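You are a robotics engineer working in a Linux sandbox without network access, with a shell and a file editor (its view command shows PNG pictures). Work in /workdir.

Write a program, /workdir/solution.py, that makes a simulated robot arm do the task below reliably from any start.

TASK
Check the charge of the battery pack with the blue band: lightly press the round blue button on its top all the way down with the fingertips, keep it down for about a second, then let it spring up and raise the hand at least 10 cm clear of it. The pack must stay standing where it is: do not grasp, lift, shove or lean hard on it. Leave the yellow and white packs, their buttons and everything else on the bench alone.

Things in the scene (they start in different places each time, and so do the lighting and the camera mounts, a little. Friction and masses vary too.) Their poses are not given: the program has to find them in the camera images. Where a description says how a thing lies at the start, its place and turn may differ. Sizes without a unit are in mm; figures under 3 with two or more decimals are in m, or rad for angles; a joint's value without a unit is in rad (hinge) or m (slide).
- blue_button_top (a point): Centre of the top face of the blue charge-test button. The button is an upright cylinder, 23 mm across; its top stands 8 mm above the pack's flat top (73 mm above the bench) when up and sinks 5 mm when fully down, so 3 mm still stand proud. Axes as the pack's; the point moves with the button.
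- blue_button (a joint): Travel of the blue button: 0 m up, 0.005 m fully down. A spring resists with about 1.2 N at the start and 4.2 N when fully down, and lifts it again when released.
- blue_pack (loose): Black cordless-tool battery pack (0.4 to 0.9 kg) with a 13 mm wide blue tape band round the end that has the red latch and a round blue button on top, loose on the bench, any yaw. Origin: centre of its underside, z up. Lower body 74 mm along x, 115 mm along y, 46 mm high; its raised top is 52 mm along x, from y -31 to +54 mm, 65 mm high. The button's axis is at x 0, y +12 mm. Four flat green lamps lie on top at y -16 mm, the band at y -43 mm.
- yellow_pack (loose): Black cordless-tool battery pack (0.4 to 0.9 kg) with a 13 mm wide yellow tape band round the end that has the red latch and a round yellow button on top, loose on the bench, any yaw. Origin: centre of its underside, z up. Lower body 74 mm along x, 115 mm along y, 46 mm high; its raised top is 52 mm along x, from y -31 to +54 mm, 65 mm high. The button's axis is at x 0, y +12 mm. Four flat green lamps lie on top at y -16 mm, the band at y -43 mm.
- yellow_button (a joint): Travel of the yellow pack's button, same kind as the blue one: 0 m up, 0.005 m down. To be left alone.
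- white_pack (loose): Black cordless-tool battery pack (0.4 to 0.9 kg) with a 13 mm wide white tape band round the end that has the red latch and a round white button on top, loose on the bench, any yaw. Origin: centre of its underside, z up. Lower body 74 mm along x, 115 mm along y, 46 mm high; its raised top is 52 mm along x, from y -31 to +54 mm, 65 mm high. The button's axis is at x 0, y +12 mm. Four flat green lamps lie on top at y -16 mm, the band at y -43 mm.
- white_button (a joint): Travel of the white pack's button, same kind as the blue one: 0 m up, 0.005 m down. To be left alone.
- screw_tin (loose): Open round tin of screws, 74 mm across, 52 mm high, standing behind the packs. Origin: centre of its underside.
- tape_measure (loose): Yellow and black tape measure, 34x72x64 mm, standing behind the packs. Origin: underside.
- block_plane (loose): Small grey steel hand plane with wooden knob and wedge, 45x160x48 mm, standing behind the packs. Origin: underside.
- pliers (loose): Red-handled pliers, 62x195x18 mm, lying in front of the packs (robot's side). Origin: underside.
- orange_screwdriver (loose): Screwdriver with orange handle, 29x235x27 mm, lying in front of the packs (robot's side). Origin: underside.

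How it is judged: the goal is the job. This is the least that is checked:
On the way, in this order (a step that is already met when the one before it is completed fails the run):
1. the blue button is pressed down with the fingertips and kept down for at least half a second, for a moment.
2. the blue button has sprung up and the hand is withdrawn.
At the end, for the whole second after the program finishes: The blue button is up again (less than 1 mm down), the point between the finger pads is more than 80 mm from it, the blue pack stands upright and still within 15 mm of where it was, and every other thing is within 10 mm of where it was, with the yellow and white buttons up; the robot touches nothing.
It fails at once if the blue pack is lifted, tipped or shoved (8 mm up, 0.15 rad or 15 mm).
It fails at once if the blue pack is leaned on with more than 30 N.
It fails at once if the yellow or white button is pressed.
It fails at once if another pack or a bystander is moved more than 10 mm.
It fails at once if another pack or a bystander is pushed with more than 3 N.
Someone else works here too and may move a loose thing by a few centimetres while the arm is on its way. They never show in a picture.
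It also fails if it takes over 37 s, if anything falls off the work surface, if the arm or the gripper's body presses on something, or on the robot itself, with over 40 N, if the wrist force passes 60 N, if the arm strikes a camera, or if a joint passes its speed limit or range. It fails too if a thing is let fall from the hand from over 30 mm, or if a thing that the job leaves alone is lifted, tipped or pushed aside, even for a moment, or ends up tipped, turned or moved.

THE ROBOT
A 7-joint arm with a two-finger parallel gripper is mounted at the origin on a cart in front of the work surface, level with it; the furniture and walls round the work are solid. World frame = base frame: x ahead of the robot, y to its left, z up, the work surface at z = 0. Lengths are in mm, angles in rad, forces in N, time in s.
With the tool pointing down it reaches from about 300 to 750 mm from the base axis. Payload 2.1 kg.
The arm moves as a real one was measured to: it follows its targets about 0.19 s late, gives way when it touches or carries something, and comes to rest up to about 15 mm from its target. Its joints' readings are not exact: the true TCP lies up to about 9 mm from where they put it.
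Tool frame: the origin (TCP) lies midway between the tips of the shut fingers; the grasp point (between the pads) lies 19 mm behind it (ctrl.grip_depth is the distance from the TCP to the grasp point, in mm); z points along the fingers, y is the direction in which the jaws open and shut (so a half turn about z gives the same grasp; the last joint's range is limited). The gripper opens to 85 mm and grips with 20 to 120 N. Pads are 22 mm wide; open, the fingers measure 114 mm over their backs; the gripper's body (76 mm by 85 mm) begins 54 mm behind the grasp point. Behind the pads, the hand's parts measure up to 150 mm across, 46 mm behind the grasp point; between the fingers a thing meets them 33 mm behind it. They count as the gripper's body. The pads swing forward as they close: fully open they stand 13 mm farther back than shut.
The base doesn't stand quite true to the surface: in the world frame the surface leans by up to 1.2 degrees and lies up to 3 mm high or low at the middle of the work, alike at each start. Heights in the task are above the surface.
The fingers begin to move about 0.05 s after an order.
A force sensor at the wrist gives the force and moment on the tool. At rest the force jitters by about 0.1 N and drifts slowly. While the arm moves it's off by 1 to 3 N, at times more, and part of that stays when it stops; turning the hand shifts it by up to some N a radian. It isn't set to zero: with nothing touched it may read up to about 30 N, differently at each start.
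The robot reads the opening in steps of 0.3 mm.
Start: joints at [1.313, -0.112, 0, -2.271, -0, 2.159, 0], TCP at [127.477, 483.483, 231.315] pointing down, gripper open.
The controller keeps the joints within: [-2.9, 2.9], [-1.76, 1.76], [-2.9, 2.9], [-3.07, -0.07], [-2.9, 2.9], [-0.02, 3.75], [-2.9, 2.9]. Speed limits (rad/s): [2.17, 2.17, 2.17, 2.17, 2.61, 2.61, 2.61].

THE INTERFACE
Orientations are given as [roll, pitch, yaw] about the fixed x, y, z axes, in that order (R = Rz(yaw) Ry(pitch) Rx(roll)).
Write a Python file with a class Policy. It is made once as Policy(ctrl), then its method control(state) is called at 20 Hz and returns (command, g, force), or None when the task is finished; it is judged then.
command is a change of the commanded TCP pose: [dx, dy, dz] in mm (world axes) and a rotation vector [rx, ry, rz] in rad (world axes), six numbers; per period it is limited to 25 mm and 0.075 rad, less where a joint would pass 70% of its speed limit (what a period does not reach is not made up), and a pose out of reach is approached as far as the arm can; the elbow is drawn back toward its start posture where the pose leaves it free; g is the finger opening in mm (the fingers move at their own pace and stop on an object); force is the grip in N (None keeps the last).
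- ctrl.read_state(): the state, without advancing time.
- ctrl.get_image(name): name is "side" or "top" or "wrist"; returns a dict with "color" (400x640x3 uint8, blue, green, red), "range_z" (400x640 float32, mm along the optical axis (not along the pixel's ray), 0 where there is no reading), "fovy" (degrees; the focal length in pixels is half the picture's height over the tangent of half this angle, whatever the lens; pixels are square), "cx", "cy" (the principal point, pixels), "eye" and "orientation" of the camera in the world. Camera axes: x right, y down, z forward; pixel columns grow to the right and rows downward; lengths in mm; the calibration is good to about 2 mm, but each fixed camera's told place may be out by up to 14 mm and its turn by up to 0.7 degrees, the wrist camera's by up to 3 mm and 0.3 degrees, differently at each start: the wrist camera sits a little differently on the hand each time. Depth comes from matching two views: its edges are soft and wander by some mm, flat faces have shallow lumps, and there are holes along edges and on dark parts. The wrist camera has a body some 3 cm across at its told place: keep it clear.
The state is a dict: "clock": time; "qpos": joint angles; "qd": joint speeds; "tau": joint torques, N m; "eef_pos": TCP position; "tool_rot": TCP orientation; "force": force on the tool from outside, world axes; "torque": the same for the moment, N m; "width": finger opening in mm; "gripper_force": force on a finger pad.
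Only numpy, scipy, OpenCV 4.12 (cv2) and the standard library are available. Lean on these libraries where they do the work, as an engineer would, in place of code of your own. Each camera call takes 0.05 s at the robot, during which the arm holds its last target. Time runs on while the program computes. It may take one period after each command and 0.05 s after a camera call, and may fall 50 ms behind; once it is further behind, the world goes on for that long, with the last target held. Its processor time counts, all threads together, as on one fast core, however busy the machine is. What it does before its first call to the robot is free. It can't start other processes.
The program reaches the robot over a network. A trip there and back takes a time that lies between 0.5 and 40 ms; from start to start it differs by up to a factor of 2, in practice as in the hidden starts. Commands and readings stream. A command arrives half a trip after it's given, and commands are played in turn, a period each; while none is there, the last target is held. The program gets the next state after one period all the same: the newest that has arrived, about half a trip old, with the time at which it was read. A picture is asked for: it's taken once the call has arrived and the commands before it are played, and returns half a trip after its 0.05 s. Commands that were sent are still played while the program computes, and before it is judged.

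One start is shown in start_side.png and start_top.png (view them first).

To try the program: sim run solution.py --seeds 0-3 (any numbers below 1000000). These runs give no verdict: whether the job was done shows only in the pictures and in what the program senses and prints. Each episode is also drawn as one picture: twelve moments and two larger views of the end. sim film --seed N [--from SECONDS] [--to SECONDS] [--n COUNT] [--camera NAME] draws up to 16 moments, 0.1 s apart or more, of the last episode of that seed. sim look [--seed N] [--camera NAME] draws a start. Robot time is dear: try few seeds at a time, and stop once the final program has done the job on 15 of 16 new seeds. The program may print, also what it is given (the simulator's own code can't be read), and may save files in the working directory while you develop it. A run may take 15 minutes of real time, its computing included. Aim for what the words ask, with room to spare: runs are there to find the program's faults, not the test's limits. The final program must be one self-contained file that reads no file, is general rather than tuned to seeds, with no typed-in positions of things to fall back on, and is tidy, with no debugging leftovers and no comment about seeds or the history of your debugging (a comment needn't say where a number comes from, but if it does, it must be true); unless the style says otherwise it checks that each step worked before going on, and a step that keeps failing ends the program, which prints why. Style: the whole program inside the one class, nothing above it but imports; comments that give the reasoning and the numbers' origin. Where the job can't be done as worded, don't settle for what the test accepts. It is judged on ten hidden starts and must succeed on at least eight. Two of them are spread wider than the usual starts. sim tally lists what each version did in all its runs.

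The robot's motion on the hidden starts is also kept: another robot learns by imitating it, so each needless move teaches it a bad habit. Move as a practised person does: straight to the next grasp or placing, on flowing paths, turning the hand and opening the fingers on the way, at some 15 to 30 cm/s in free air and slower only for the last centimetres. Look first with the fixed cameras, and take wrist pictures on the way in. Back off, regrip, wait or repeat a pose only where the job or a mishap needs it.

View /workdir/start_side.png

View /workdir/start_top.png

```bash
cd /workdir; ls -la; sim --help; sim run --help; sim look --help; sim film --help; nproc; python3 -c "import numpy, scipy, cv2; print(numpy.__version__, scipy.__version__)"
```

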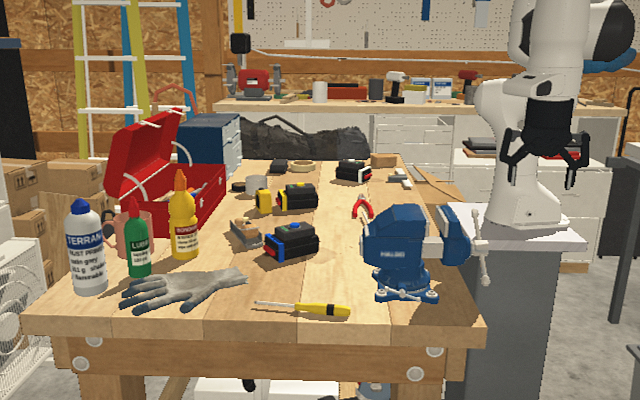

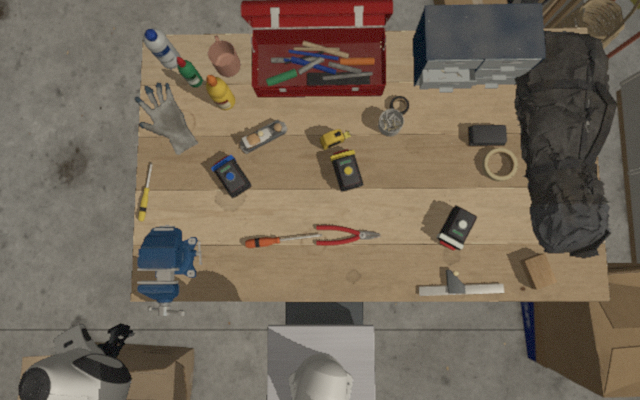

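```text
total 844
drwxr-xr-x  3 agent agent   4096 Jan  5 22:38 .
drwxr-xr-x 23 root  root    4096 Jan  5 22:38 ..
drwxr-xr-x  2 agent agent   4096 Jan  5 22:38 pics
-rw-r--r--  1 agent agent 438609 Jan  1  1970 start_side.png
-rw-r--r--  1 agent agent 409337 Jan  1  1970 start_top.png
usage: sim [-h] {run,look,film,tally} ...

positional arguments:
  {run,look,film,tally}

options:
  -h, --help            show this help message and exit
usage: sim run [-h] [--seeds SEEDS] [--film] program

positional arguments:
  program

options:
  -h, --help     show this help message and exit
  --seeds SEEDS
  --film
usage: sim look [-h] [--seed SEED] [--camera CAMERA]

options:
  -h, --help       show this help message and exit
  --seed SEED
  --camera CAMERA
usage: sim film [-h] [--seed SEED] [--from START] [--to STOP] [--n N]
                [--camera CAMERA]

options:
  -h, --help       show this help message and exit
  --seed SEED
  --from START
  --to STOP
  --n N
  --camera CAMERA
4
2.3.5 1.16.1
```

```bash
cd /workdir; mkdir -p data; cat > cap.py <<'E'
import numpy as np, pickle, time, os
class Policy:
    def __init__(s, ctrl):
        s.c=ctrl
    def control(s, st):
        d={n:s.c.get_image(n) for n in ('top','side','wrist')}
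        d['st']=st
        print(st, s.c.grip_depth)
        for n in ('top','side','wrist'):
            print(n,{k:v for k,v in d[n].items() if k not in('color','range_z')})
        fn='data/cap_%d.pkl'%(abs(d['top']['eye'][0]*1000)%100000)
        print(fn)
        pickle.dump(d,open(fn,'wb'))
        return None
E
sim run cap.py --seeds 0-3; ls data pics; sim look --seed 5 --camera top; sim tally
```

```text
seed 0: ran (1.54 s)
  peaks (forces smoothed over 0.04 s; joint_speed as a share of its limit): {'wrist_N': 0.05, 'joint_speed': 0.0}
  printed:
    {'clock': 0.0, 'qpos': array([ 1.31296826e+00, -1.10903851e-01,  2.66201854e-05, -2.27356177e+00,
           -7.02368029e-08,  2.15907638e+00,  4.03726027e-05]), 'qd': array([-0.0033497 , -0.00101819, -0.00277815, -0.00053088,  0.0013162 ,
            0.00445961,  0.00061217]), 'tau': array([  0.48417081, -26.78293158,   0.4148106 ,  22.74402027,
             0.57559395,   2.53858138,   0.08022795]), 'eef_pos': array([127.15290115, 482.24324971, 229.70686894]), 'tool_rot': array([3.1415895 , 0.00358154, 1.31295437]), 'force': array([ 3.2443716 ,  5.96734656, -9.97818783]), 'torque': array([ 0.15494147, -0.19873557, -0.07029915]), 'gripper_force': 0.0, 'width': 85.412} 18.700000000000003
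    top {'fovy': 47.35421237885714, 'cx': 317.8947512678989, 'cy': 193.1546255652528, 'eye': array([ 340.84523416,   -3.23982401, 1376.36663178]), 'orientation': array([-2.98467316,  0.00412296, -1.57382037])}
    side {'fovy': 42.94372810315608, 'cx': 319.92558142298793, 'cy': 193.74983414694586, 'eye': array([ 464.53839263, 1396.87152219,  499.98429039]), 'orientation': array([-1.86753546,  0.02800777, -3.10678432])}
    wrist {'fovy': 52.02038128221449, 'cx': 321.40100879189634, 'cy': 198.1026619277569, 'eye': array([ 92.55542103, 416.72315817, 372.59069143]), 'orientation': array([ 2.85310407e+00, -4.95094320e-04,  2.88416131e+00])}
    data/cap_40845.pkl
seed 1: ran (1.54 s)
  peaks (forces smoothed over 0.04 s; joint_speed as a share of its limit): {'wrist_N': 0.05, 'joint_speed': 0.0}
  printed:
    {'clock': 0.0, 'qpos': array([ 1.31299418e+00, -1.10880090e-01, -9.53864903e-06, -2.27358758e+00,
            7.25409130e-06,  2.15914496e+00, -1.08758900e-05]), 'qd': array([-0.00288874,  0.00015249,  0.00323601,  0.00219615,  0.0017119 ,
            0.00206685,  0.00151528]), 'tau': array([  0.4847331 , -26.77874762,   0.41682198,  22.74900081,
             0.57932097,   2.54018831,   0.08016244]), 'eef_pos': array([127.15749823, 482.24802528, 229.68932693]), 'tool_rot': array([-3.14158554,  0.00356253,  1.31299156]), 'force': array([ 0.81450229, -5.88016526, -2.57817267]), 'torque': array([-0.06465131,  0.01049299, -0.06097681]), 'gripper_force': 0.0, 'width': 85.412} 18.700000000000003
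    top {'fovy': 47.35421237885714, 'cx': 317.8947512678989, 'cy': 193.1546255652528, 'eye': array([ 330.94616445,  -10.85086273, 1365.28933028]), 'orientation': array([-3.00864266,  0.00663319, -1.58963318])}
    side {'fovy': 42.94372810315608, 'cx': 319.92558142298793, 'cy': 193.74983414694586, 'eye': array([ 481.85735751, 1400.89888236,  524.52144987]), 'orientation': array([-1.88192095,  0.02513628, -3.12415236])}
    wrist {'fovy': 52.02038128221449, 'cx': 321.40100879189634, 'cy': 198.1026619277569, 'eye': array([ 92.55541535, 416.72314892, 372.59096916]), 'orientation': array([ 2.85310407e+00, -4.95094320e-04,  2.88416131e+00])}
    data/cap_30946.pkl
seed 2: ran (1.52 s)
  peaks (forces smoothed over 0.04 s; joint_speed as a share of its limit): {'wrist_N': 0.05, 'joint_speed': 0.0}
  printed:
    {'clock': 0.0, 'qpos': array([ 1.31302908e+00, -1.10879202e-01,  7.13716127e-06, -2.27356419e+00,
           -2.09548995e-05,  2.15916576e+00,  6.40353910e-06]), 'qd': array([ 0.00176762,  0.00141021,  0.00172162, -0.00282899,  0.00132276,
            0.00045841,  0.00054086]), 'tau': array([  0.48409533, -26.78258802,   0.41056872,  22.74397463,
             0.57674019,   2.53886534,   0.07570233]), 'eef_pos': array([127.14189823, 482.26839899, 229.70125998]), 'tool_rot': array([3.14157445, 0.00351923, 1.3130414 ]), 'force': array([-0.24497229, -2.08341018, -8.61392639]), 'torque': array([ 0.0644523 ,  0.1264521 , -0.03375404]), 'gripper_force': 0.0, 'width': 85.412} 18.700000000000003
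    top {'fovy': 47.35421237885714, 'cx': 317.8947512678989, 'cy': 193.1546255652528, 'eye': array([ 323.47787917,  -22.40665688, 1402.89222148]), 'orientation': array([-2.98488626,  0.01498628, -1.60102451])}
    side {'fovy': 42.94372810315608, 'cx': 319.92558142298793, 'cy': 193.74983414694586, 'eye': array([ 489.21807048, 1400.79327198,  521.16923036]), 'orientation': array([-1.8802696 ,  0.04814751, -3.10964748])}
    wrist {'fovy': 52.02038128221449, 'cx': 321.40100879189634, 'cy': 198.1026619277569, 'eye': array([ 92.55302584, 416.72435164, 372.59271567]), 'orientation': array([ 2.85310387e+00, -4.95230657e-04,  2.88416108e+00])}
    data/cap_23477.pkl
seed 3: ran (1.52 s)
  peaks (forces smoothed over 0.04 s; joint_speed as a share of its limit): {'wrist_N': 0.05, 'joint_speed': 0.0}
  printed:
    {'clock': 0.0, 'qpos': array([ 1.31300394e+00, -1.10883867e-01, -1.87595238e-05, -2.27356714e+00,
            4.21503652e-05,  2.15913130e+00,  1.45793604e-05]), 'qd': array([ 0.00012217,  0.00203235, -0.00078956, -0.00209504, -0.00020446,
           -0.00224393,  0.00012978]), 'tau': array([  0.48834314, -26.78080132,   0.41275312,  22.74015362,
             0.57663142,   2.54129382,   0.08103565]), 'eef_pos': array([127.15223493, 482.25486801, 229.6992573 ]), 'tool_rot': array([-3.14155565,  0.00355197,  1.31294733]), 'force': array([2.87478748, 0.12059905, 0.52660324]), 'torque': array([ 0.00304771, -0.04224805, -0.02496065]), 'gripper_force': 0.0, 'width': 85.412} 18.700000000000003
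    top {'fovy': 47.35421237885714, 'cx': 317.8947512678989, 'cy': 193.1546255652528, 'eye': array([ 337.92971537,  -22.29864518, 1396.40937125]), 'orientation': array([-3.00140307,  0.00537947, -1.58286352])}
    side {'fovy': 42.94372810315608, 'cx': 319.92558142298793, 'cy': 193.74983414694586, 'eye': array([ 463.59881285, 1401.92047679,  518.75668303]), 'orientation': array([-1.87432922, -0.00382858, -3.09043737])}
    wrist {'fovy': 52.02038128221449, 'cx': 321.40100879189634, 'cy': 198.1026619277569, 'eye': array([ 92.55449763, 416.72367607, 372.5907622 ]), 'orientation': array([ 2.85310370e+00, -4.95144526e-04,  2.88416159e+00])}
    data/cap_37929.pkl
4 run
data:
cap_23477.pkl
cap_30946.pkl
cap_37929.pkl
cap_40845.pkl

pics:
picture: /workdir/pics/look_1.png
version 1, cap.py: 4 runs, on seeds 0-3; peak wrist force 0 N, highest fall 0 mm, largest shift of a thing to be left alone 0 mm
The program as it stands hasn't run.
```

```bash
cd /workdir; cat > v.py <<'E'
import pickle,glob,numpy as np,cv2
from scipy.spatial.transform import Rotation as R
def cloud(im):
    z=im['range_z'];h,w=z.shape;f=h/2/np.tan(np.radians(im['fovy'])/2)
    v,u=np.mgrid[:h,:w]
    P=np.stack([(u-im['cx'])/f*z,(v-im['cy'])/f*z,z],-1)
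    return P@R.from_euler('xyz',im['orientation']).as_matrix().T+im['eye']
if __name__=='__main__':
  rows=[]
  for fn in sorted(glob.glob('data/cap*')):
    d=pickle.load(open(fn,'rb'));im=d['top'];P=cloud(im)
    H=cv2.applyColorMap(np.clip((P[...,2]+30)*255/200,0,255).astype('u1'),cv2.COLORMAP_TURBO);H[im['range_z']==0]=0
    rows.append(cv2.resize(np.hstack([im['color'][90:330,110:540],H[90:330,110:540]]),None,fx=2,fy=2,interpolation=cv2.INTER_NEAREST))
    m=(P[...,0]>150)&(P[...,0]<450)&(P[...,1]>300)&(P[...,1]<600)&(im['range_z']>0)&(P[...,2]<220)
    print(np.percentile(P[m][:,2],[90,99,100]))
    im=d['side'];P=cloud(im)
    m=(P[...,0]>230)&(P[...,0]<450)&(P[...,1]>300)&(P[...,1]<600)&(im['range_z']>0)&(P[...,2]<220)&(P[...,2]>30)
    print(np.percentile(P[m],[0,1,99,100],axis=0))
  cv2.imwrite('pics/a.png',np.vstack(rows))
  cv2.imwrite('pics/b.png',np.vstack([d['wrist']['color'],d['side']['color']]))
E
python3 v.py
```

View /workdir/pics/a.png

View /workdir/pics/b.png

```text
[175.93142522 183.08969949 203.16964484]
[[230.1557923  301.002743    30.01999223]
 [240.12921178 389.36628606  31.49880951]
 [447.80122805 500.11528404 157.72215693]
 [449.98049515 504.9819898  159.93147085]]
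[167.46661004 173.69229992 178.76624943]
[[230.03233396 339.50037941  30.10013123]
 [238.46601878 387.28398097  31.57853743]
 [436.25773531 506.6591449  172.3348209 ]
 [440.94524021 520.31498161 174.50344044]]
[168.50000305 174.23532708 202.87349513]
[[230.22653368 304.84539522  30.01383803]
 [240.30773728 383.72288253  32.03890705]
 [441.48354996 518.89672641 181.8593279 ]
 [449.99318733 531.44247703 183.83197982]]
[166.90024695 174.25370122 219.88899596]
[[230.36604167 304.36864626  30.00351032]
 [239.35712105 382.32411835  31.6953313 ]
 [438.91013145 495.80201455 159.61898741]
 [443.8471275  499.4987691  161.83476955]]
```

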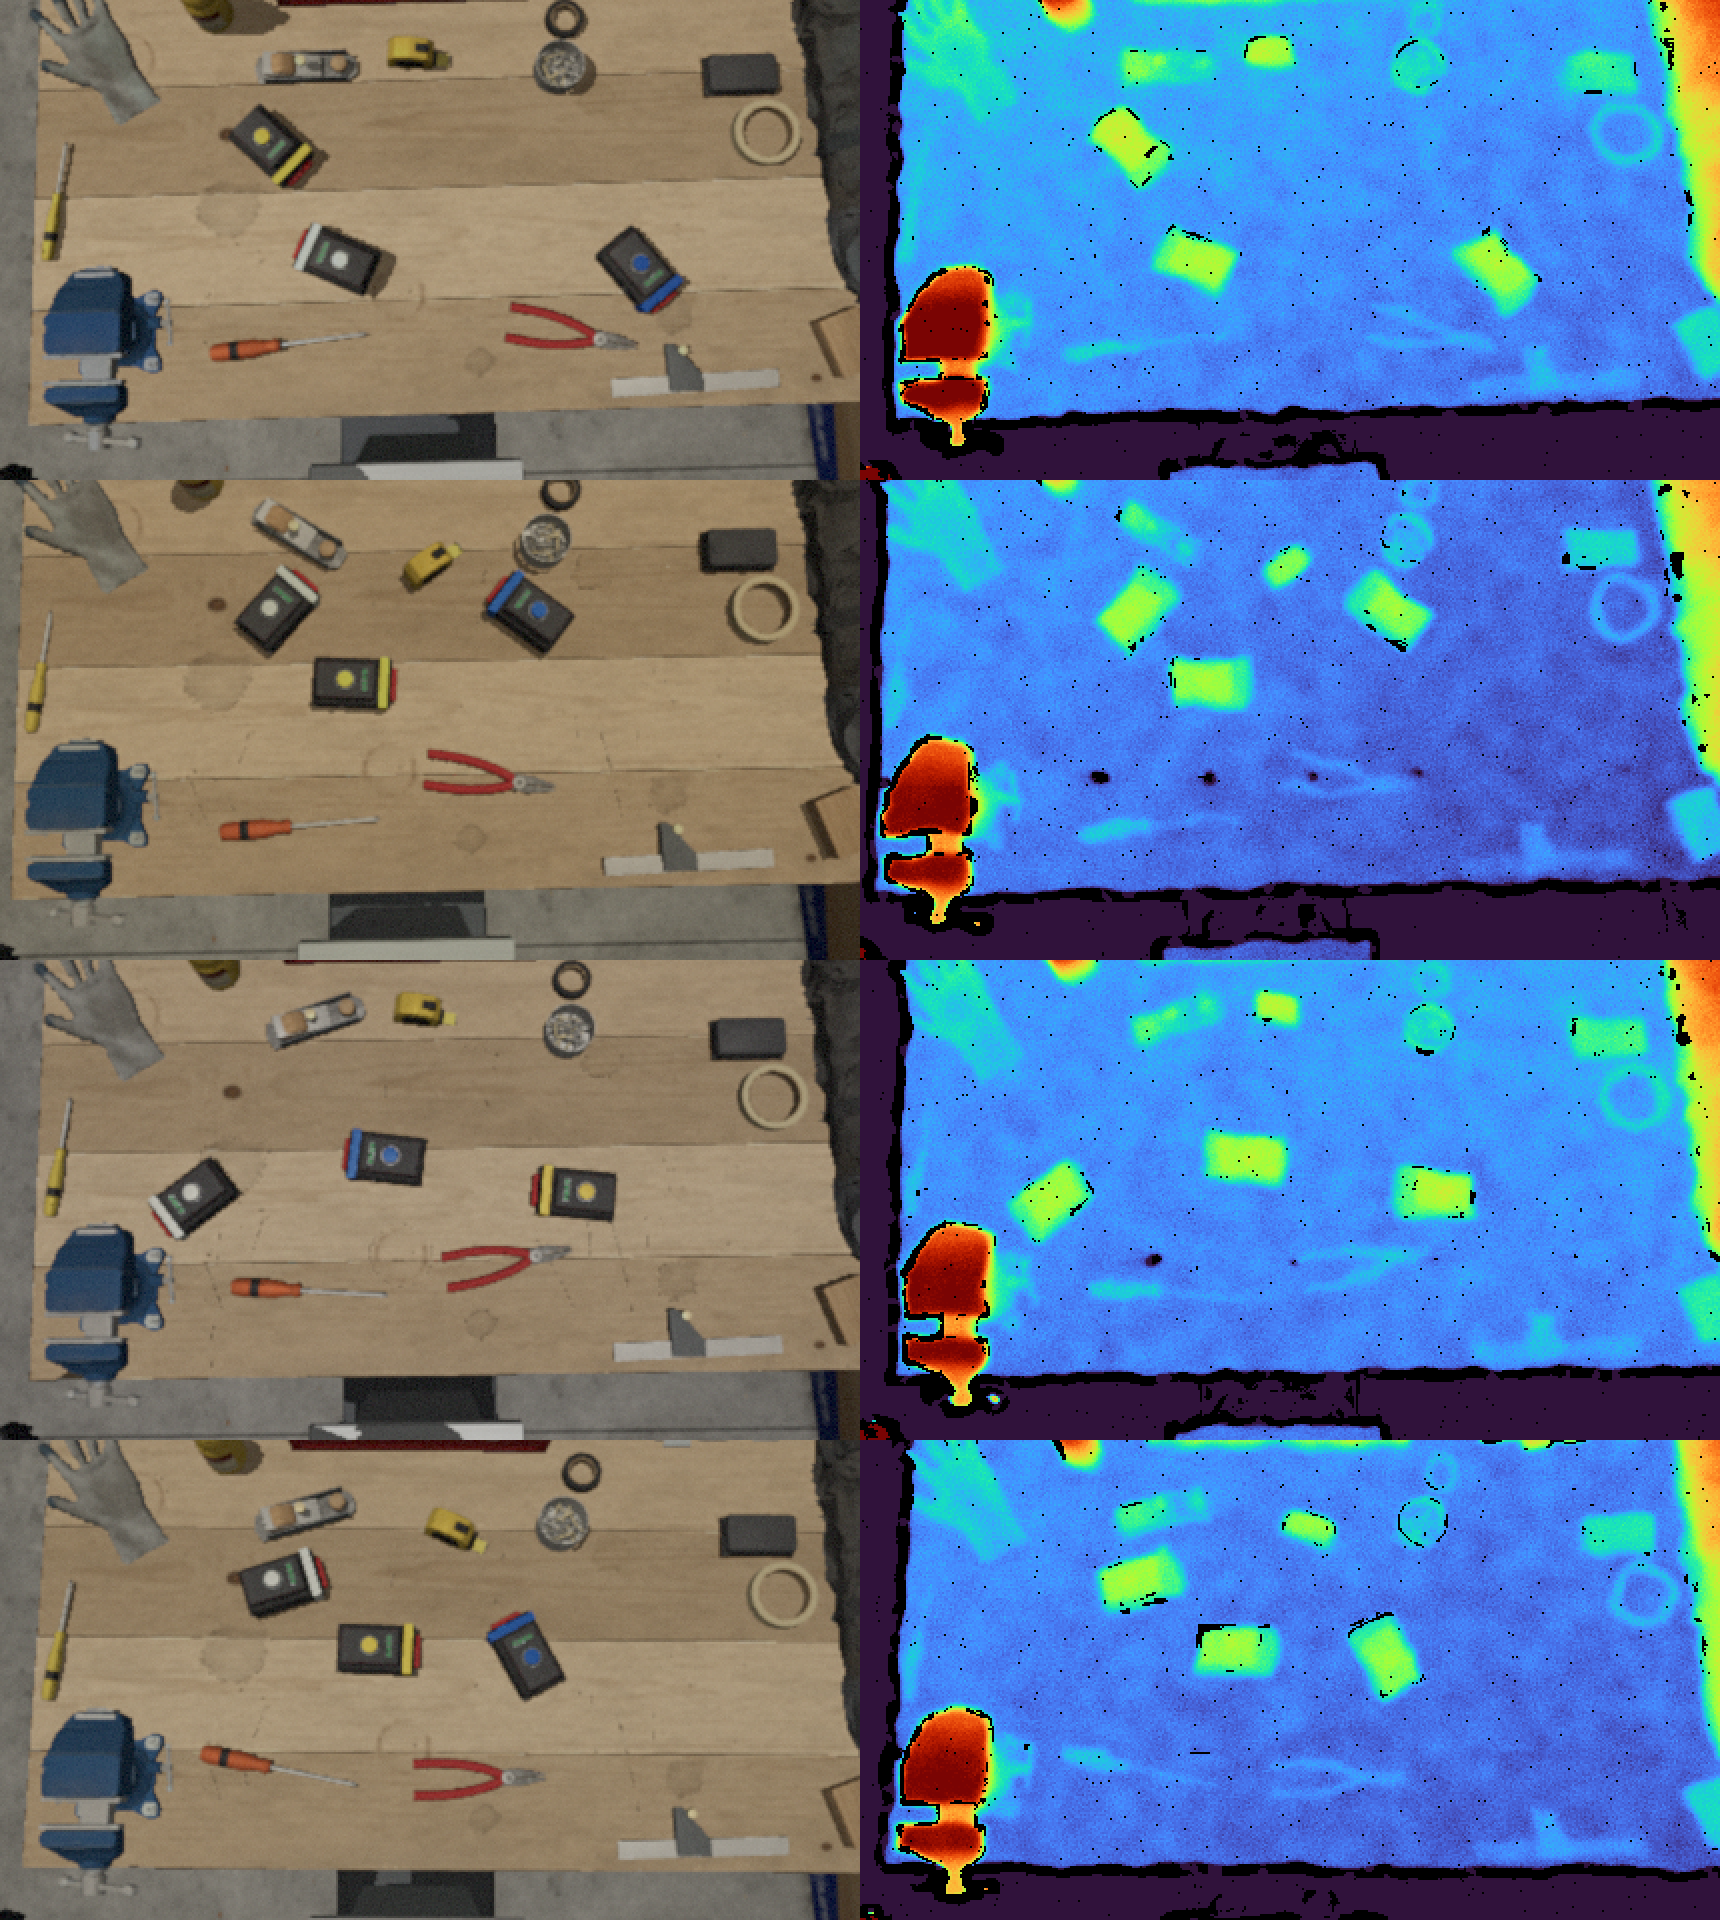

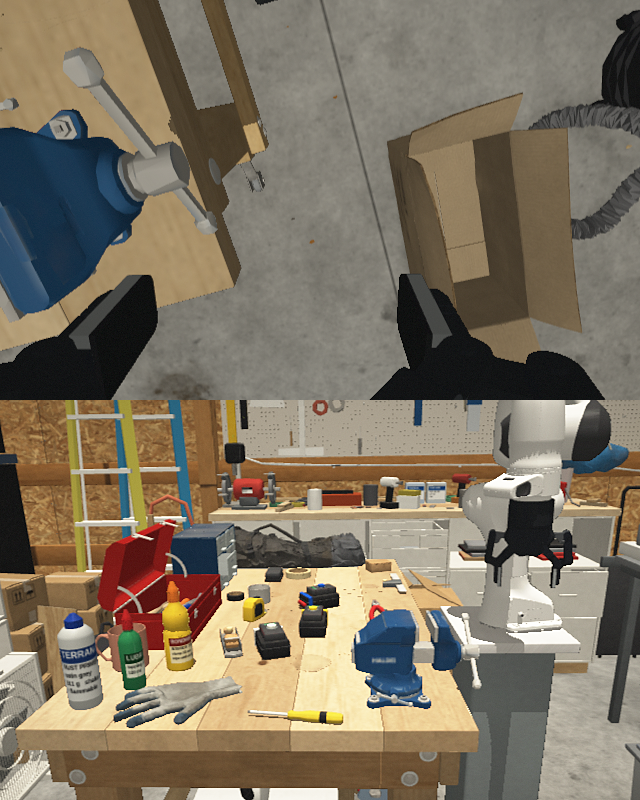

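```bash
cd /workdir; cat > t.py <<'E'
from v import *
for fn in sorted(glob.glob('data/cap*')):
    d=pickle.load(open(fn,'rb'))
    for cam in ('top','side'):
        im=d[cam];P=cloud(im);print(fn,cam)
        hsv=cv2.cvtColor(im['color'],cv2.COLOR_BGR2HSV)
        m=cv2.inRange(hsv,(98,100,50),(125,255,255))
        n,l,s,c=cv2.connectedComponentsWithStats(m)
        for i in range(1,n):
            k=(l==i)&(im['range_z']>0)
            if k.sum()>12:
                p=np.median(P[k],0)
                if np.hypot(*p[:2])<850: print('  ',s[i],p.round(),np.median(hsv[k],0),np.median(im['color'][k],0))
E
python3 t.py
cat > ex1.py <<'E'
import numpy as np, pickle, cv2
from scipy.spatial.transform import Rotation as R
def cloud(im):
    z=im['range_z'];h,w=z.shape;f=h/2/np.tan(np.radians(im['fovy'])/2)
    v,u=np.mgrid[:h,:w]
    P=np.stack([(u-im['cx'])/f*z,(v-im['cy'])/f*z,z],-1)
    return P@R.from_euler('xyz',im['orientation']).as_matrix().T+im['eye']
class Policy:
    def __init__(s, ctrl):
        s.c=ctrl;s.g=s.run();s.log=[];s.ims=[]
    def control(s, st):
        s.st=st
        return next(s.g,None)
    def go(s,p,yaw):
        d=p-s.cmd;dy=yaw-s.yaw;s.cmd=p.copy();s.yaw=yaw
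        s.log.append((s.st,p.copy(),yaw))
        return np.r_[d,0,0,dy],0,20
    def run(s):
        im=s.c.get_image('top');P=cloud(im)
        m=cv2.inRange(cv2.cvtColor(im['color'],cv2.COLOR_BGR2HSV),(98,100,50),(125,255,255))
        n,l,t,c=cv2.connectedComponentsWithStats(m)
        for i in range(1,n):
            if 30<t[i,4]<80 and max(t[i,2:4])<12:
                p=np.median(P[(l==i)&(im['range_z']>0)],0)
                if 400<p[0]<700 and abs(p[1])<360 and 45<p[2]<100:b=p
        print(b)
        p0=s.st['eef_pos'].copy();s.cmd=p0.copy();y0=s.yaw=s.st['tool_rot'][2]
        e=np.r_[b[:2],170];y1=np.arctan2(b[1],b[0]);N=70
        for i in range(1,N+1):
            u=i/N;u=u*u*(3-2*u);p=p0+(e-p0)*u;p[2]=p0[2]+(e[2]-p0[2])*u**4
            if i>40 and i%10==0:s.ims.append((s.c.get_image('wrist'),s.c.read_state()))
            yield s.go(p,y0+(y1-y0)*u)
        for i in range(20): yield s.go(p,y1)
        s.ims.append((s.c.get_image('wrist'),s.c.read_state()))
        for i in range(40):
            p=p-[0,0,1.7]
            if i%10==9:s.ims.append((s.c.get_image('wrist'),s.c.read_state()))
            yield s.go(p,y1)
        for i in range(15): yield s.go(p,y1)
        s.ims.append((s.c.get_image('wrist'),s.c.read_state()))
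        for d in ([0,0,1],[0,0,-.5],[.5,0,0],[-.5,0,0],[0,.5,0],[0,-.5,0]):
            for i in range(40):
                p=p+d;yield s.go(p,y1)
        pickle.dump((s.log,s.ims,b),open('data/ex1.pkl','wb'))
E
sim run ex1.py --seeds 0; python3 -c "import matplotlib; print(matplotlib.__version__)"
```

```text
data/cap_23477.pkl top
   [427 218   8   7  48] [ 441. -334.   73.] [109. 177. 136.] [136.  76.  42.]
   [ 132  225   40   42 1267] [382. 440. 174.] [106. 142.  98.] [98. 67. 40.]
   [428 227  23  19 143] [ 396. -363.   45.] [109. 179. 132.] [132.  72.  38.]
   [169 238  21  36 278] [360. 403.  34.] [106. 146.  69.] [69. 50. 30.]
   [133 283  37  19 422] [275. 439. 171.] [106. 140.  95.] [95. 68. 42.]
data/cap_23477.pkl side
   [367 175   7  14  47] [ 386. -338.    3.] [110. 220. 163.] [163.  73.  24.]
   [ 363  212   77   98 4309] [383. 483.  92.] [105. 170. 124.] [124.  82.  41.]
   [ 439  212   31   60 1009] [278. 480.  99.] [105. 169. 112.] [112.  74.  37.]
   [377 300  38  10 178] [402. 505.  -2.] [105.  182.5 117. ] [117.   73.5  33. ]
data/cap_30946.pkl top
   [354 136  18  22 134] [ 646. -139.   44.] [107.  167.  137.5] [137.5  85.5  46. ]
   [376 151   7   8  45] [ 615. -184.   68.] [107.  166.  142.5] [142.5  89.   49.5]
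   [ 124  222   41   42 1230] [364. 449. 165.] [104. 132.  80.] [80. 62. 39.]
   [162 235  21  35 355] [342. 414.  36.] [103. 136.  71.] [71. 54. 33.]
   [124 281  38  18 376] [257. 445. 165.] [104. 129.  82.] [82. 63. 39.]
data/cap_30946.pkl side
   [270 185  20  18 102] [ 630. -140.   40.] [109. 200. 128.] [128.  62.  29.]
   [ 355  207   75   97 4119] [368. 474. 106.] [104. 158.  91.] [91. 65. 35.]
   [430 208  30  59 995] [265. 472. 110.] [104. 159.  85.] [85. 60. 32.]
   [368 294  39  10 177] [387. 498.  10.] [105. 175.  84.] [84. 56. 27.]
data/cap_37929.pkl top
   [283 175   8  25 125] [547.  74.  55.] [108.  147.  148.5] [148.5  95.   60. ]
   [302 184   7   7  40] [544.  20.  76.] [108. 143. 151.] [151. 100.  67.]
   [ 133  224   41   41 1260] [372. 425. 166.] [106. 137.  89.] [89. 64. 41.]
   [170 237  21  35 333] [350. 389.  32.] [106. 143.  75.] [75. 54. 33.]
   [133 282  38  18 455] [261. 421. 164.] [106. 137.  87.] [87. 63. 40.]
data/cap_37929.pkl side
   [313 194   8   4  27] [540.  33.  85.] [109. 221. 162.] [162.  67.  22.]
   [ 356  207   74  100 4312] [369. 485. 116.] [105. 159.  72.] [72. 50. 29.]
   [300 208  27  19 108] [534.  91.  60.] [110. 202. 159.] [159.  80.  40.]
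   [ 434  210   29   60 1032] [266. 484. 121.] [105. 157.  67.] [67. 46. 26.]
   [366 294  41  10 180] [387. 507.  21.] [106. 172.  67.] [67. 44. 22.]
data/cap_40845.pkl top
   [354 176  23  16 131] [ 581. -136.   39.] [108. 179. 140.] [140.  79.  40.]
   [372 195   8   7  45] [ 533. -166.   69.] [108. 178. 140.] [140.  81.  43.]
   [ 131  227   42   41 1292] [385. 438. 164.] [105. 134.  90.] [90. 67. 43.]
   [168 240  22  36 343] [363. 404.  29.] [105. 140.  73.] [73. 53. 33.]
   [130 286  39  18 479] [274. 438. 161.] [105. 133.  91.] [91.  67.5 43. ]
data/cap_40845.pkl side
   [300 192  13  14  72] [ 567. -116.   25.] [109. 208. 141.] [141.  76.  34.]
   [ 354  210   77   99 4329] [369. 479.  92.] [105. 164.  91.] [91. 61. 33.]
   [ 431  211   30   59 1042] [268. 475.  99.] [105. 163.  80.] [80. 54. 29.]
   [367 298  41  11 193] [388. 503.  -2.] [106. 178.  84.] [84. 54. 25.]
seed 0: ran (21.4 s)
  peaks (forces smoothed over 0.04 s; joint_speed as a share of its limit): {'wrist_N': 1.85, 'joint_speed': 0.28}
  printed:
    [ 532.85635014 -166.02215941   68.93170969]
seed 0 drawn, picture: /workdir/pics/film_5_0.png
1 run
Traceback (most recent call last):
  File "<string>", line 1, in <module>
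    import matplotlib; print(matplotlib.__version__)
    ^^^^^^^^^^^^^^^^^
ModuleNotFoundError: No module named 'matplotlib'
```

```bash
cd /workdir; cat > t.py <<'E'
from v import *
np.set_printoptions(precision=2,suppress=True,linewidth=200)
log,ims,b=pickle.load(open('data/ex1.pkl','rb'))
for i,(st,p,y) in enumerate(log):
    if i%4==0:
        e=(R.from_euler('xyz',st['tool_rot'])*R.from_euler('xyz',[np.pi,0,y]).inv()).as_rotvec()
        print(i,round(st['clock'],3),p,st['eef_pos']-p,np.degrees(e),st['force'],round(st['width'],1))
rows=[]
for im,st in ims:
    P=cloud(im);H=cv2.applyColorMap(np.clip((P[...,2]-30)*255/80,0,255).astype('u1'),cv2.COLORMAP_TURBO);H[im['range_z']==0]=0
    rows.append(np.hstack([im['color'],H]))
    T=R.from_euler('xyz',st['tool_rot'])
    print(im.keys(),st['clock'],T.inv().apply(im['eye']-st['eef_pos']),(T.inv()*R.from_euler('xyz',im['orientation'])).as_euler('xyz',degrees=True))
rows=rows[1:]
cv2.imwrite('pics/a.png',cv2.resize(np.hstack([np.vstack(rows[:4]),np.vstack(rows[4:8])]),None,fx=.75,fy=.75))
E
python3 t.py
```

View /workdir/pics/a.png

```text
0 0.0 [127.4  481.85 229.71] [-0.25  0.39  0.  ] [-0.2   0.05  0.06] [ 3.24  5.97 -9.98] 85.4
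4 0.267 [133.07 472.79 229.71] [-5.89  9.45 -0.02] [-0.2   0.05  1.35] [ 3.21  5.86 -9.9 ] 71.0
8 0.467 [145.55 452.85 229.71] [-16.26  26.87  -1.94] [-0.43  0.15  3.83] [  2.33   6.37 -10.33] 41.4
12 0.667 [163.93 423.47 229.7 ] [-23.44  43.46  -5.49] [-0.9   0.45  5.84] [  2.67   6.91 -10.04] 9.7
16 0.867 [187.32 386.11 229.68] [-29.06  56.15  -5.61] [-0.97  0.85  7.37] [  2.72   6.   -10.57] 0.0
20 1.067 [214.78 342.22 229.58] [-33.51  65.82  -4.42] [-0.83  1.02  8.67] [  2.92   7.33 -10.03] 0.0
24 1.267 [245.43 293.24 229.28] [-36.17  73.05  -3.79] [-0.63  0.93  9.73] [  2.77   6.46 -10.  ] 0.0
28 1.467 [278.35 240.64 228.55] [-37.4  78.3  -3.3] [-0.27  0.71 10.51] [  3.48   6.14 -10.36] 0.0
32 1.667 [312.64 185.86 227.1 ] [-38.53  80.49  -2.25] [-0.    0.51 11.03] [  3.96   5.63 -10.01] 0.0
36 1.867 [347.37 130.36 224.52] [-39.75  80.32  -0.1 ] [ 0.2   0.28 10.99] [  4.22   5.87 -10.17] 0.0
40 2.067 [381.66  75.58 220.46] [-42.97  77.94   2.25] [ 0.23  0.25 10.33] [  4.42   5.22 -10.47] 0.0
44 2.267 [414.58  22.98 214.67] [-51.42  74.06   6.39] [0.58 0.47 9.71] [ 3.31  5.93 -9.47] 0.0
48 2.467 [445.22 -26.   207.15] [-52.23  70.69  11.93] [0.88 0.08 9.11] [ 3.86  5.63 -9.82] 0.0
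52 2.75 [472.69 -69.89 198.29] [-40.57  47.63  11.24] [-0.3   0.14  6.84] [  4.58   5.   -10.94] 0.0
56 2.95 [ 496.08 -107.25  188.88] [-43.27  56.69  14.18] [-0.19  0.21  7.19] [ 4.26  5.88 -9.39] 0.0
60 3.233 [ 514.46 -136.63  180.11] [-29.08  32.41  11.36] [-0.02  0.26  3.76] [  5.01   3.58 -10.35] 0.0
64 3.433 [ 526.94 -156.57  173.41] [-27.4   30.07   9.23] [-0.3   0.7   3.56] [ 3.69  5.24 -9.85] 0.0
68 3.633 [ 532.61 -165.63  170.14] [-20.39  18.9    6.62] [-0.35  0.73  1.86] [  3.71   4.3  -11.09] 0.0
72 3.917 [ 532.86 -166.02  170.  ] [-9.93  1.39 -0.36] [-0.67  0.97 -0.22] [  4.21   4.53 -10.67] 0.0
76 4.117 [ 532.86 -166.02  170.  ] [-7.7   1.76 -1.55] [-0.64  1.   -0.14] [ 4.    4.83 -9.98] 0.0
80 4.317 [ 532.86 -166.02  170.  ] [-6.87  2.57 -1.69] [-0.45  0.93 -0.09] [  4.15   4.96 -10.31] 0.0
84 4.517 [ 532.86 -166.02  170.  ] [-6.53  2.79 -2.01] [-0.25  0.89 -0.11] [  3.96   4.69 -10.27] 0.0
88 4.717 [ 532.86 -166.02  170.  ] [-6.22  3.21 -2.31] [-0.07  0.86 -0.11] [  3.84   4.71 -10.05] 0.0
92 5.0 [ 532.86 -166.02  164.9 ] [-5.77  3.81  2.46] [ 0.16  0.81 -0.11] [  3.81   4.73 -10.31] 0.0
96 5.2 [ 532.86 -166.02  158.1 ] [-5.6   4.12  8.66] [ 0.26  0.8  -0.1 ] [  3.6    4.35 -10.04] 0.0
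100 5.483 [ 532.86 -166.02  151.3 ] [-3.92  3.53  8.15] [ 0.22  0.8  -0.08] [  3.93   4.48 -10.1 ] 0.0
104 5.683 [ 532.86 -166.02  144.5 ] [-3.31  3.05  9.42] [ 0.17  0.91 -0.08] [ 4.17  4.66 -9.79] 0.0
108 5.883 [ 532.86 -166.02  137.7 ] [-2.82  3.07 10.66] [ 0.16  0.87 -0.07] [ 4.27  4.46 -9.64] 0.0
112 6.167 [ 532.86 -166.02  130.9 ] [-3.15  2.91  8.24] [ 0.17  0.94 -0.08] [  3.93   4.75 -10.01] 0.0
116 6.367 [ 532.86 -166.02  124.1 ] [-2.81  2.98 10.5 ] [ 0.16  0.88 -0.07] [ 4.08  4.7  -9.93] 0.0
120 6.65 [ 532.86 -166.02  117.3 ] [-2.95  3.07  7.86] [ 0.18  0.88 -0.06] [  4.27   4.77 -10.16] 0.0
124 6.85 [ 532.86 -166.02  110.5 ] [-2.93  2.94  9.61] [ 0.19  0.91 -0.07] [ 4.18  4.83 -9.95] 0.0
128 7.05 [ 532.86 -166.02  103.7 ] [-2.77  3.13 10.94] [ 0.2   0.85 -0.06] [ 3.86  4.42 -9.79] 0.0
132 7.333 [ 532.86 -166.02  102.  ] [-3.04  3.04  3.36] [ 0.22  0.91 -0.07] [  4.06   4.37 -10.35] 0.0
136 7.533 [ 532.86 -166.02  102.  ] [-2.83  3.29  0.71] [ 0.28  0.92 -0.06] [  4.4    4.81 -10.24] 0.0
140 7.733 [ 532.86 -166.02  102.  ] [-2.64  3.58  0.53] [ 0.39  0.87 -0.07] [  4.4    5.04 -10.18] 0.0
144 7.933 [ 532.86 -166.02  102.  ] [-2.53  3.85  0.41] [ 0.51  0.83 -0.09] [  4.53   5.06 -10.12] 0.0
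148 8.217 [ 532.86 -166.02  106.  ] [-2.43  4.19 -3.75] [ 0.64  0.79 -0.11] [  4.33   4.87 -10.01] 0.0
152 8.417 [ 532.86 -166.02  110.  ] [-2.41  4.39 -7.83] [ 0.68  0.79 -0.08] [ 4.18  4.82 -9.86] 0.0
156 8.617 [ 532.86 -166.02  114.  ] [ -2.34   4.23 -11.57] [0.67 0.77 0.02] [  4.16   4.41 -10.21] 0.0
160 8.817 [ 532.86 -166.02  118.  ] [ -1.12   3.82 -12.64] [0.59 0.48 0.12] [  3.9    5.02 -10.52] 0.0
164 9.017 [ 532.86 -166.02  122.  ] [  0.46   3.34 -12.55] [0.49 0.07 0.21] [  3.61   4.46 -10.  ] 0.0
168 9.217 [ 532.86 -166.02  126.  ] [  1.86   2.97 -12.84] [ 0.39 -0.29  0.27] [  3.78   4.36 -10.12] 0.0
172 9.417 [ 532.86 -166.02  130.  ] [  2.85   2.72 -13.33] [ 0.31 -0.57  0.28] [  4.01   4.61 -10.14] 0.0
176 9.617 [ 532.86 -166.02  134.  ] [  2.78   2.82 -13.53] [ 0.32 -0.61  0.29] [  4.3    4.54 -10.03] 0.0
180 9.817 [ 532.86 -166.02  138.  ] [  2.84   2.86 -13.36] [ 0.33 -0.63  0.29] [  4.27   4.57 -10.09] 0.0
184 10.017 [ 532.86 -166.02  142.  ] [  2.87   2.9  -13.35] [ 0.35 -0.63  0.29] [  3.53   4.69 -10.39] 0.0
188 10.217 [ 532.86 -166.02  140.  ] [ 2.93  2.94 -7.44] [ 0.37 -0.64  0.29] [  3.8    4.7  -10.08] 0.0
192 10.417 [ 532.86 -166.02  138.  ] [ 3.04  2.92 -4.13] [ 0.37 -0.68  0.29] [ 3.94  4.64 -9.98] 0.0
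196 10.617 [ 532.86 -166.02  136.  ] [ 3.    2.94 -2.19] [ 0.37 -0.68  0.29] [  4.07   4.65 -10.08] 0.0
200 10.817 [ 532.86 -166.02  134.  ] [ 3.    2.98 -0.19] [ 0.38 -0.68  0.29] [ 4.07  4.68 -9.95] 0.0
204 11.017 [ 532.86 -166.02  132.  ] [2.94 2.98 1.75] [ 0.39 -0.67  0.28] [ 4.16  4.68 -9.99] 0.0
208 11.217 [ 532.86 -166.02  130.  ] [2.3  3.16 2.8 ] [ 0.43 -0.57  0.28] [  3.6    4.83 -10.57] 0.0
212 11.417 [ 532.86 -166.02  128.  ] [1.5  3.41 2.91] [ 0.49 -0.38  0.28] [  3.77   4.44 -10.45] 0.0
216 11.617 [ 532.86 -166.02  126.  ] [0.85 3.59 3.02] [ 0.54 -0.19  0.27] [ 3.83  4.77 -9.96] 0.0
220 11.817 [ 532.86 -166.02  124.  ] [0.17 3.75 3.19] [ 0.6  -0.01  0.27] [  4.11   4.64 -10.09] 0.0
224 12.017 [ 532.86 -166.02  122.  ] [-0.44  3.91  3.45] [0.65 0.16 0.27] [  4.23   4.38 -10.4 ] 0.0
228 12.217 [ 534.86 -166.02  122.  ] [-3.11  4.09  1.66] [0.7  0.34 0.26] [  4.04   4.7  -10.08] 0.0
232 12.417 [ 536.86 -166.02  122.  ] [-5.39  4.52  0.56] [0.73 0.45 0.26] [  3.58   5.04 -10.09] 0.0
236 12.617 [ 538.86 -166.02  122.  ] [-7.3   5.23  0.3 ] [0.75 0.47 0.27] [ 4.07  4.98 -9.85] 0.0
240 12.817 [ 540.86 -166.02  122.  ] [-9.04  5.8   0.1 ] [0.75 0.49 0.27] [  4.1    5.01 -10.13] 0.0
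244 13.017 [ 542.86 -166.02  122.  ] [-9.33  5.87  0.2 ] [0.72 0.41 0.28] [  4.39   4.38 -10.06] 0.0
248 13.217 [ 544.86 -166.02  122.  ] [-9.06  5.77  0.1 ] [0.69 0.33 0.27] [ 4.01  4.61 -9.9 ] 0.0
252 13.417 [ 546.86 -166.02  122.  ] [-8.75  5.66 -0.07] [0.66 0.25 0.28] [ 3.53  4.99 -9.92] 0.0
256 13.617 [ 548.86 -166.02  122.  ] [-8.42  5.58 -0.18] [0.63 0.17 0.28] [  3.72   4.78 -10.22] 0.0
260 13.817 [ 550.86 -166.02  122.  ] [-8.15  5.45 -0.3 ] [0.6  0.09 0.28] [  3.94   4.54 -10.12] 0.0
264 14.017 [ 552.86 -166.02  122.  ] [-7.82  5.36 -0.37] [ 0.57 -0.    0.28] [ 3.64  4.97 -9.9 ] 0.0
268 14.217 [ 550.86 -166.02  122.  ] [-3.54  5.25 -0.46] [ 0.54 -0.09  0.29] [ 3.95  4.77 -9.97] 0.0
272 14.417 [ 548.86 -166.02  122.  ] [-1.21  5.05 -0.79] [ 0.54 -0.08  0.27] [ 3.81  4.82 -9.9 ] 0.0
276 14.617 [ 546.86 -166.02  122.  ] [ 0.57  4.32 -0.81] [ 0.52 -0.07  0.22] [  3.78   4.51 -10.04] 0.0
280 14.817 [ 544.86 -166.02  122.  ] [ 2.41  3.73 -0.79] [ 0.52 -0.07  0.17] [  3.87   4.72 -10.08] 0.0
284 15.017 [ 542.86 -166.02  122.  ] [ 4.08  3.25 -0.93] [ 0.51 -0.05  0.12] [  3.88   4.61 -10.23] 0.0
288 15.217 [ 540.86 -166.02  122.  ] [ 4.81  3.06 -1.89] [0.55 0.08 0.08] [ 3.91  4.58 -9.87] 0.0
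292 15.417 [ 538.86 -166.02  122.  ] [ 5.2   2.92 -3.11] [0.59 0.24 0.03] [ 3.73  4.49 -9.94] 0.0
296 15.617 [ 536.86 -166.02  122.  ] [ 5.7   2.78 -4.27] [ 0.63  0.4  -0.01] [ 4.61  4.52 -9.89] 0.0
300 15.817 [ 534.86 -166.02  122.  ] [ 6.13  2.64 -5.36] [ 0.66  0.55 -0.06] [  4.18   4.86 -10.17] 0.0
304 16.017 [ 532.86 -166.02  122.  ] [ 6.19  2.64 -5.69] [ 0.69  0.66 -0.11] [  3.93   4.94 -10.09] 0.0
308 16.217 [ 532.86 -164.02  122.  ] [ 3.98  0.79 -5.44] [ 0.71  0.73 -0.15] [  3.97   4.7  -10.01] 0.0
312 16.417 [ 532.86 -162.02  122.  ] [ 2.79 -0.02 -5.14] [ 0.75  0.77 -0.07] [  3.67   4.44 -10.03] 0.0
316 16.617 [ 532.86 -160.02  122.  ] [ 2.56 -0.01 -5.07] [0.8  0.79 0.1 ] [  4.04   4.73 -10.21] 0.0
320 16.817 [ 532.86 -158.02  122.  ] [ 2.39 -0.31 -5.1 ] [0.84 0.81 0.21] [  4.11   4.8  -10.32] 0.0
324 17.017 [ 532.86 -156.02  122.  ] [ 2.23 -0.52 -5.1 ] [0.87 0.83 0.22] [  4.11   4.4  -10.02] 0.0
328 17.217 [ 532.86 -154.02  122.  ] [ 2.06 -0.8  -5.04] [0.9  0.85 0.21] [  4.02   4.62 -10.16] 0.0
332 17.417 [ 532.86 -152.02  122.  ] [ 1.89 -1.02 -5.  ] [0.92 0.87 0.2 ] [  3.98   4.31 -10.42] 0.0
336 17.617 [ 532.86 -150.02  122.  ] [ 1.67 -1.33 -4.99] [0.94 0.9  0.18] [  3.8    4.45 -10.68] 0.0
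340 17.817 [ 532.86 -148.02  122.  ] [ 1.5  -1.62 -4.96] [0.96 0.92 0.17] [  3.69   4.74 -10.2 ] 0.0
344 18.017 [ 532.86 -146.02  122.  ] [ 1.31 -1.94 -4.93] [0.98 0.94 0.15] [  3.91   4.78 -10.08] 0.0
348 18.217 [ 532.86 -148.02  122.  ] [ 1.14  1.77 -4.9 ] [1.   0.96 0.14] [  3.82   4.52 -10.18] 0.0
352 18.417 [ 532.86 -150.02  122.  ] [ 1.14  4.06 -4.79] [1.   0.96 0.15] [  4.     4.42 -10.2 ] 0.0
356 18.617 [ 532.86 -152.02  122.  ] [ 1.23  6.06 -4.77] [0.99 0.94 0.15] [ 3.98  4.5  -9.98] 0.0
360 18.817 [ 532.86 -154.02  122.  ] [ 1.29  8.08 -4.77] [0.99 0.93 0.15] [  3.98   4.68 -10.14] 0.0
364 19.017 [ 532.86 -156.02  122.  ] [ 1.23  9.53 -4.72] [0.99 0.91 0.1 ] [  4.13   4.31 -10.28] 0.0
368 19.217 [ 532.86 -158.02  122.  ] [ 0.78  9.85 -4.76] [ 0.98  0.91 -0.07] [ 4.    5.08 -9.92] 0.0
372 19.417 [ 532.86 -160.02  122.  ] [ 0.32  9.95 -4.71] [ 0.95  0.9  -0.25] [  3.94   4.74 -10.35] 0.0
376 19.617 [ 532.86 -162.02  122.  ] [-0.1  10.21 -4.69] [ 0.93  0.89 -0.41] [ 4.41  5.19 -9.95] 0.0
380 19.817 [ 532.86 -164.02  122.  ] [-0.54 10.47 -4.66] [ 0.9   0.89 -0.56] [ 3.9   4.7  -9.75] 0.0
384 20.017 [ 532.86 -166.02  122.  ] [-1.02 10.7  -4.67] [ 0.87  0.89 -0.73] [  3.98   5.04 -10.19] 0.0
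dict_keys(['color', 'range_z', 'fovy', 'cx', 'cy', 'eye', 'orientation']) 2.6 [ -79.08  -27.99 -144.31] [-16.7    0.3  -91.72]
dict_keys(['color', 'range_z', 'fovy', 'cx', 'cy', 'eye', 'orientation']) 3.1833 [ -79.99  -23.67 -144.85] [-16.76   0.03 -91.33]
dict_keys(['color', 'range_z', 'fovy', 'cx', 'cy', 'eye', 'orientation']) 3.7667 [ -76.05  -18.97 -144.04] [-16.76   0.1  -90.48]
dict_keys(['color', 'range_z', 'fovy', 'cx', 'cy', 'eye', 'orientation']) 4.9 [ -72.74  -16.75 -142.69] [-16.74  -0.01 -90.02]
dict_keys(['color', 'range_z', 'fovy', 'cx', 'cy', 'eye', 'orientation']) 5.4333 [ -73.07  -16.8  -144.29] [-16.75   0.05 -90.03]
dict_keys(['color', 'range_z', 'fovy', 'cx', 'cy', 'eye', 'orientation']) 6.0167 [ -72.7   -16.78 -144.38] [-16.74   0.03 -90.02]
dict_keys(['color', 'range_z', 'fovy', 'cx', 'cy', 'eye', 'orientation']) 6.6 [ -72.69  -16.77 -144.38] [-16.74   0.03 -90.02]
dict_keys(['color', 'range_z', 'fovy', 'cx', 'cy', 'eye', 'orientation']) 7.1833 [ -72.7   -16.79 -144.4 ] [-16.74   0.03 -90.03]
dict_keys(['color', 'range_z', 'fovy', 'cx', 'cy', 'eye', 'orientation']) 8.0667 [ -72.71  -16.75 -142.65] [-16.73   0.   -90.03]
```

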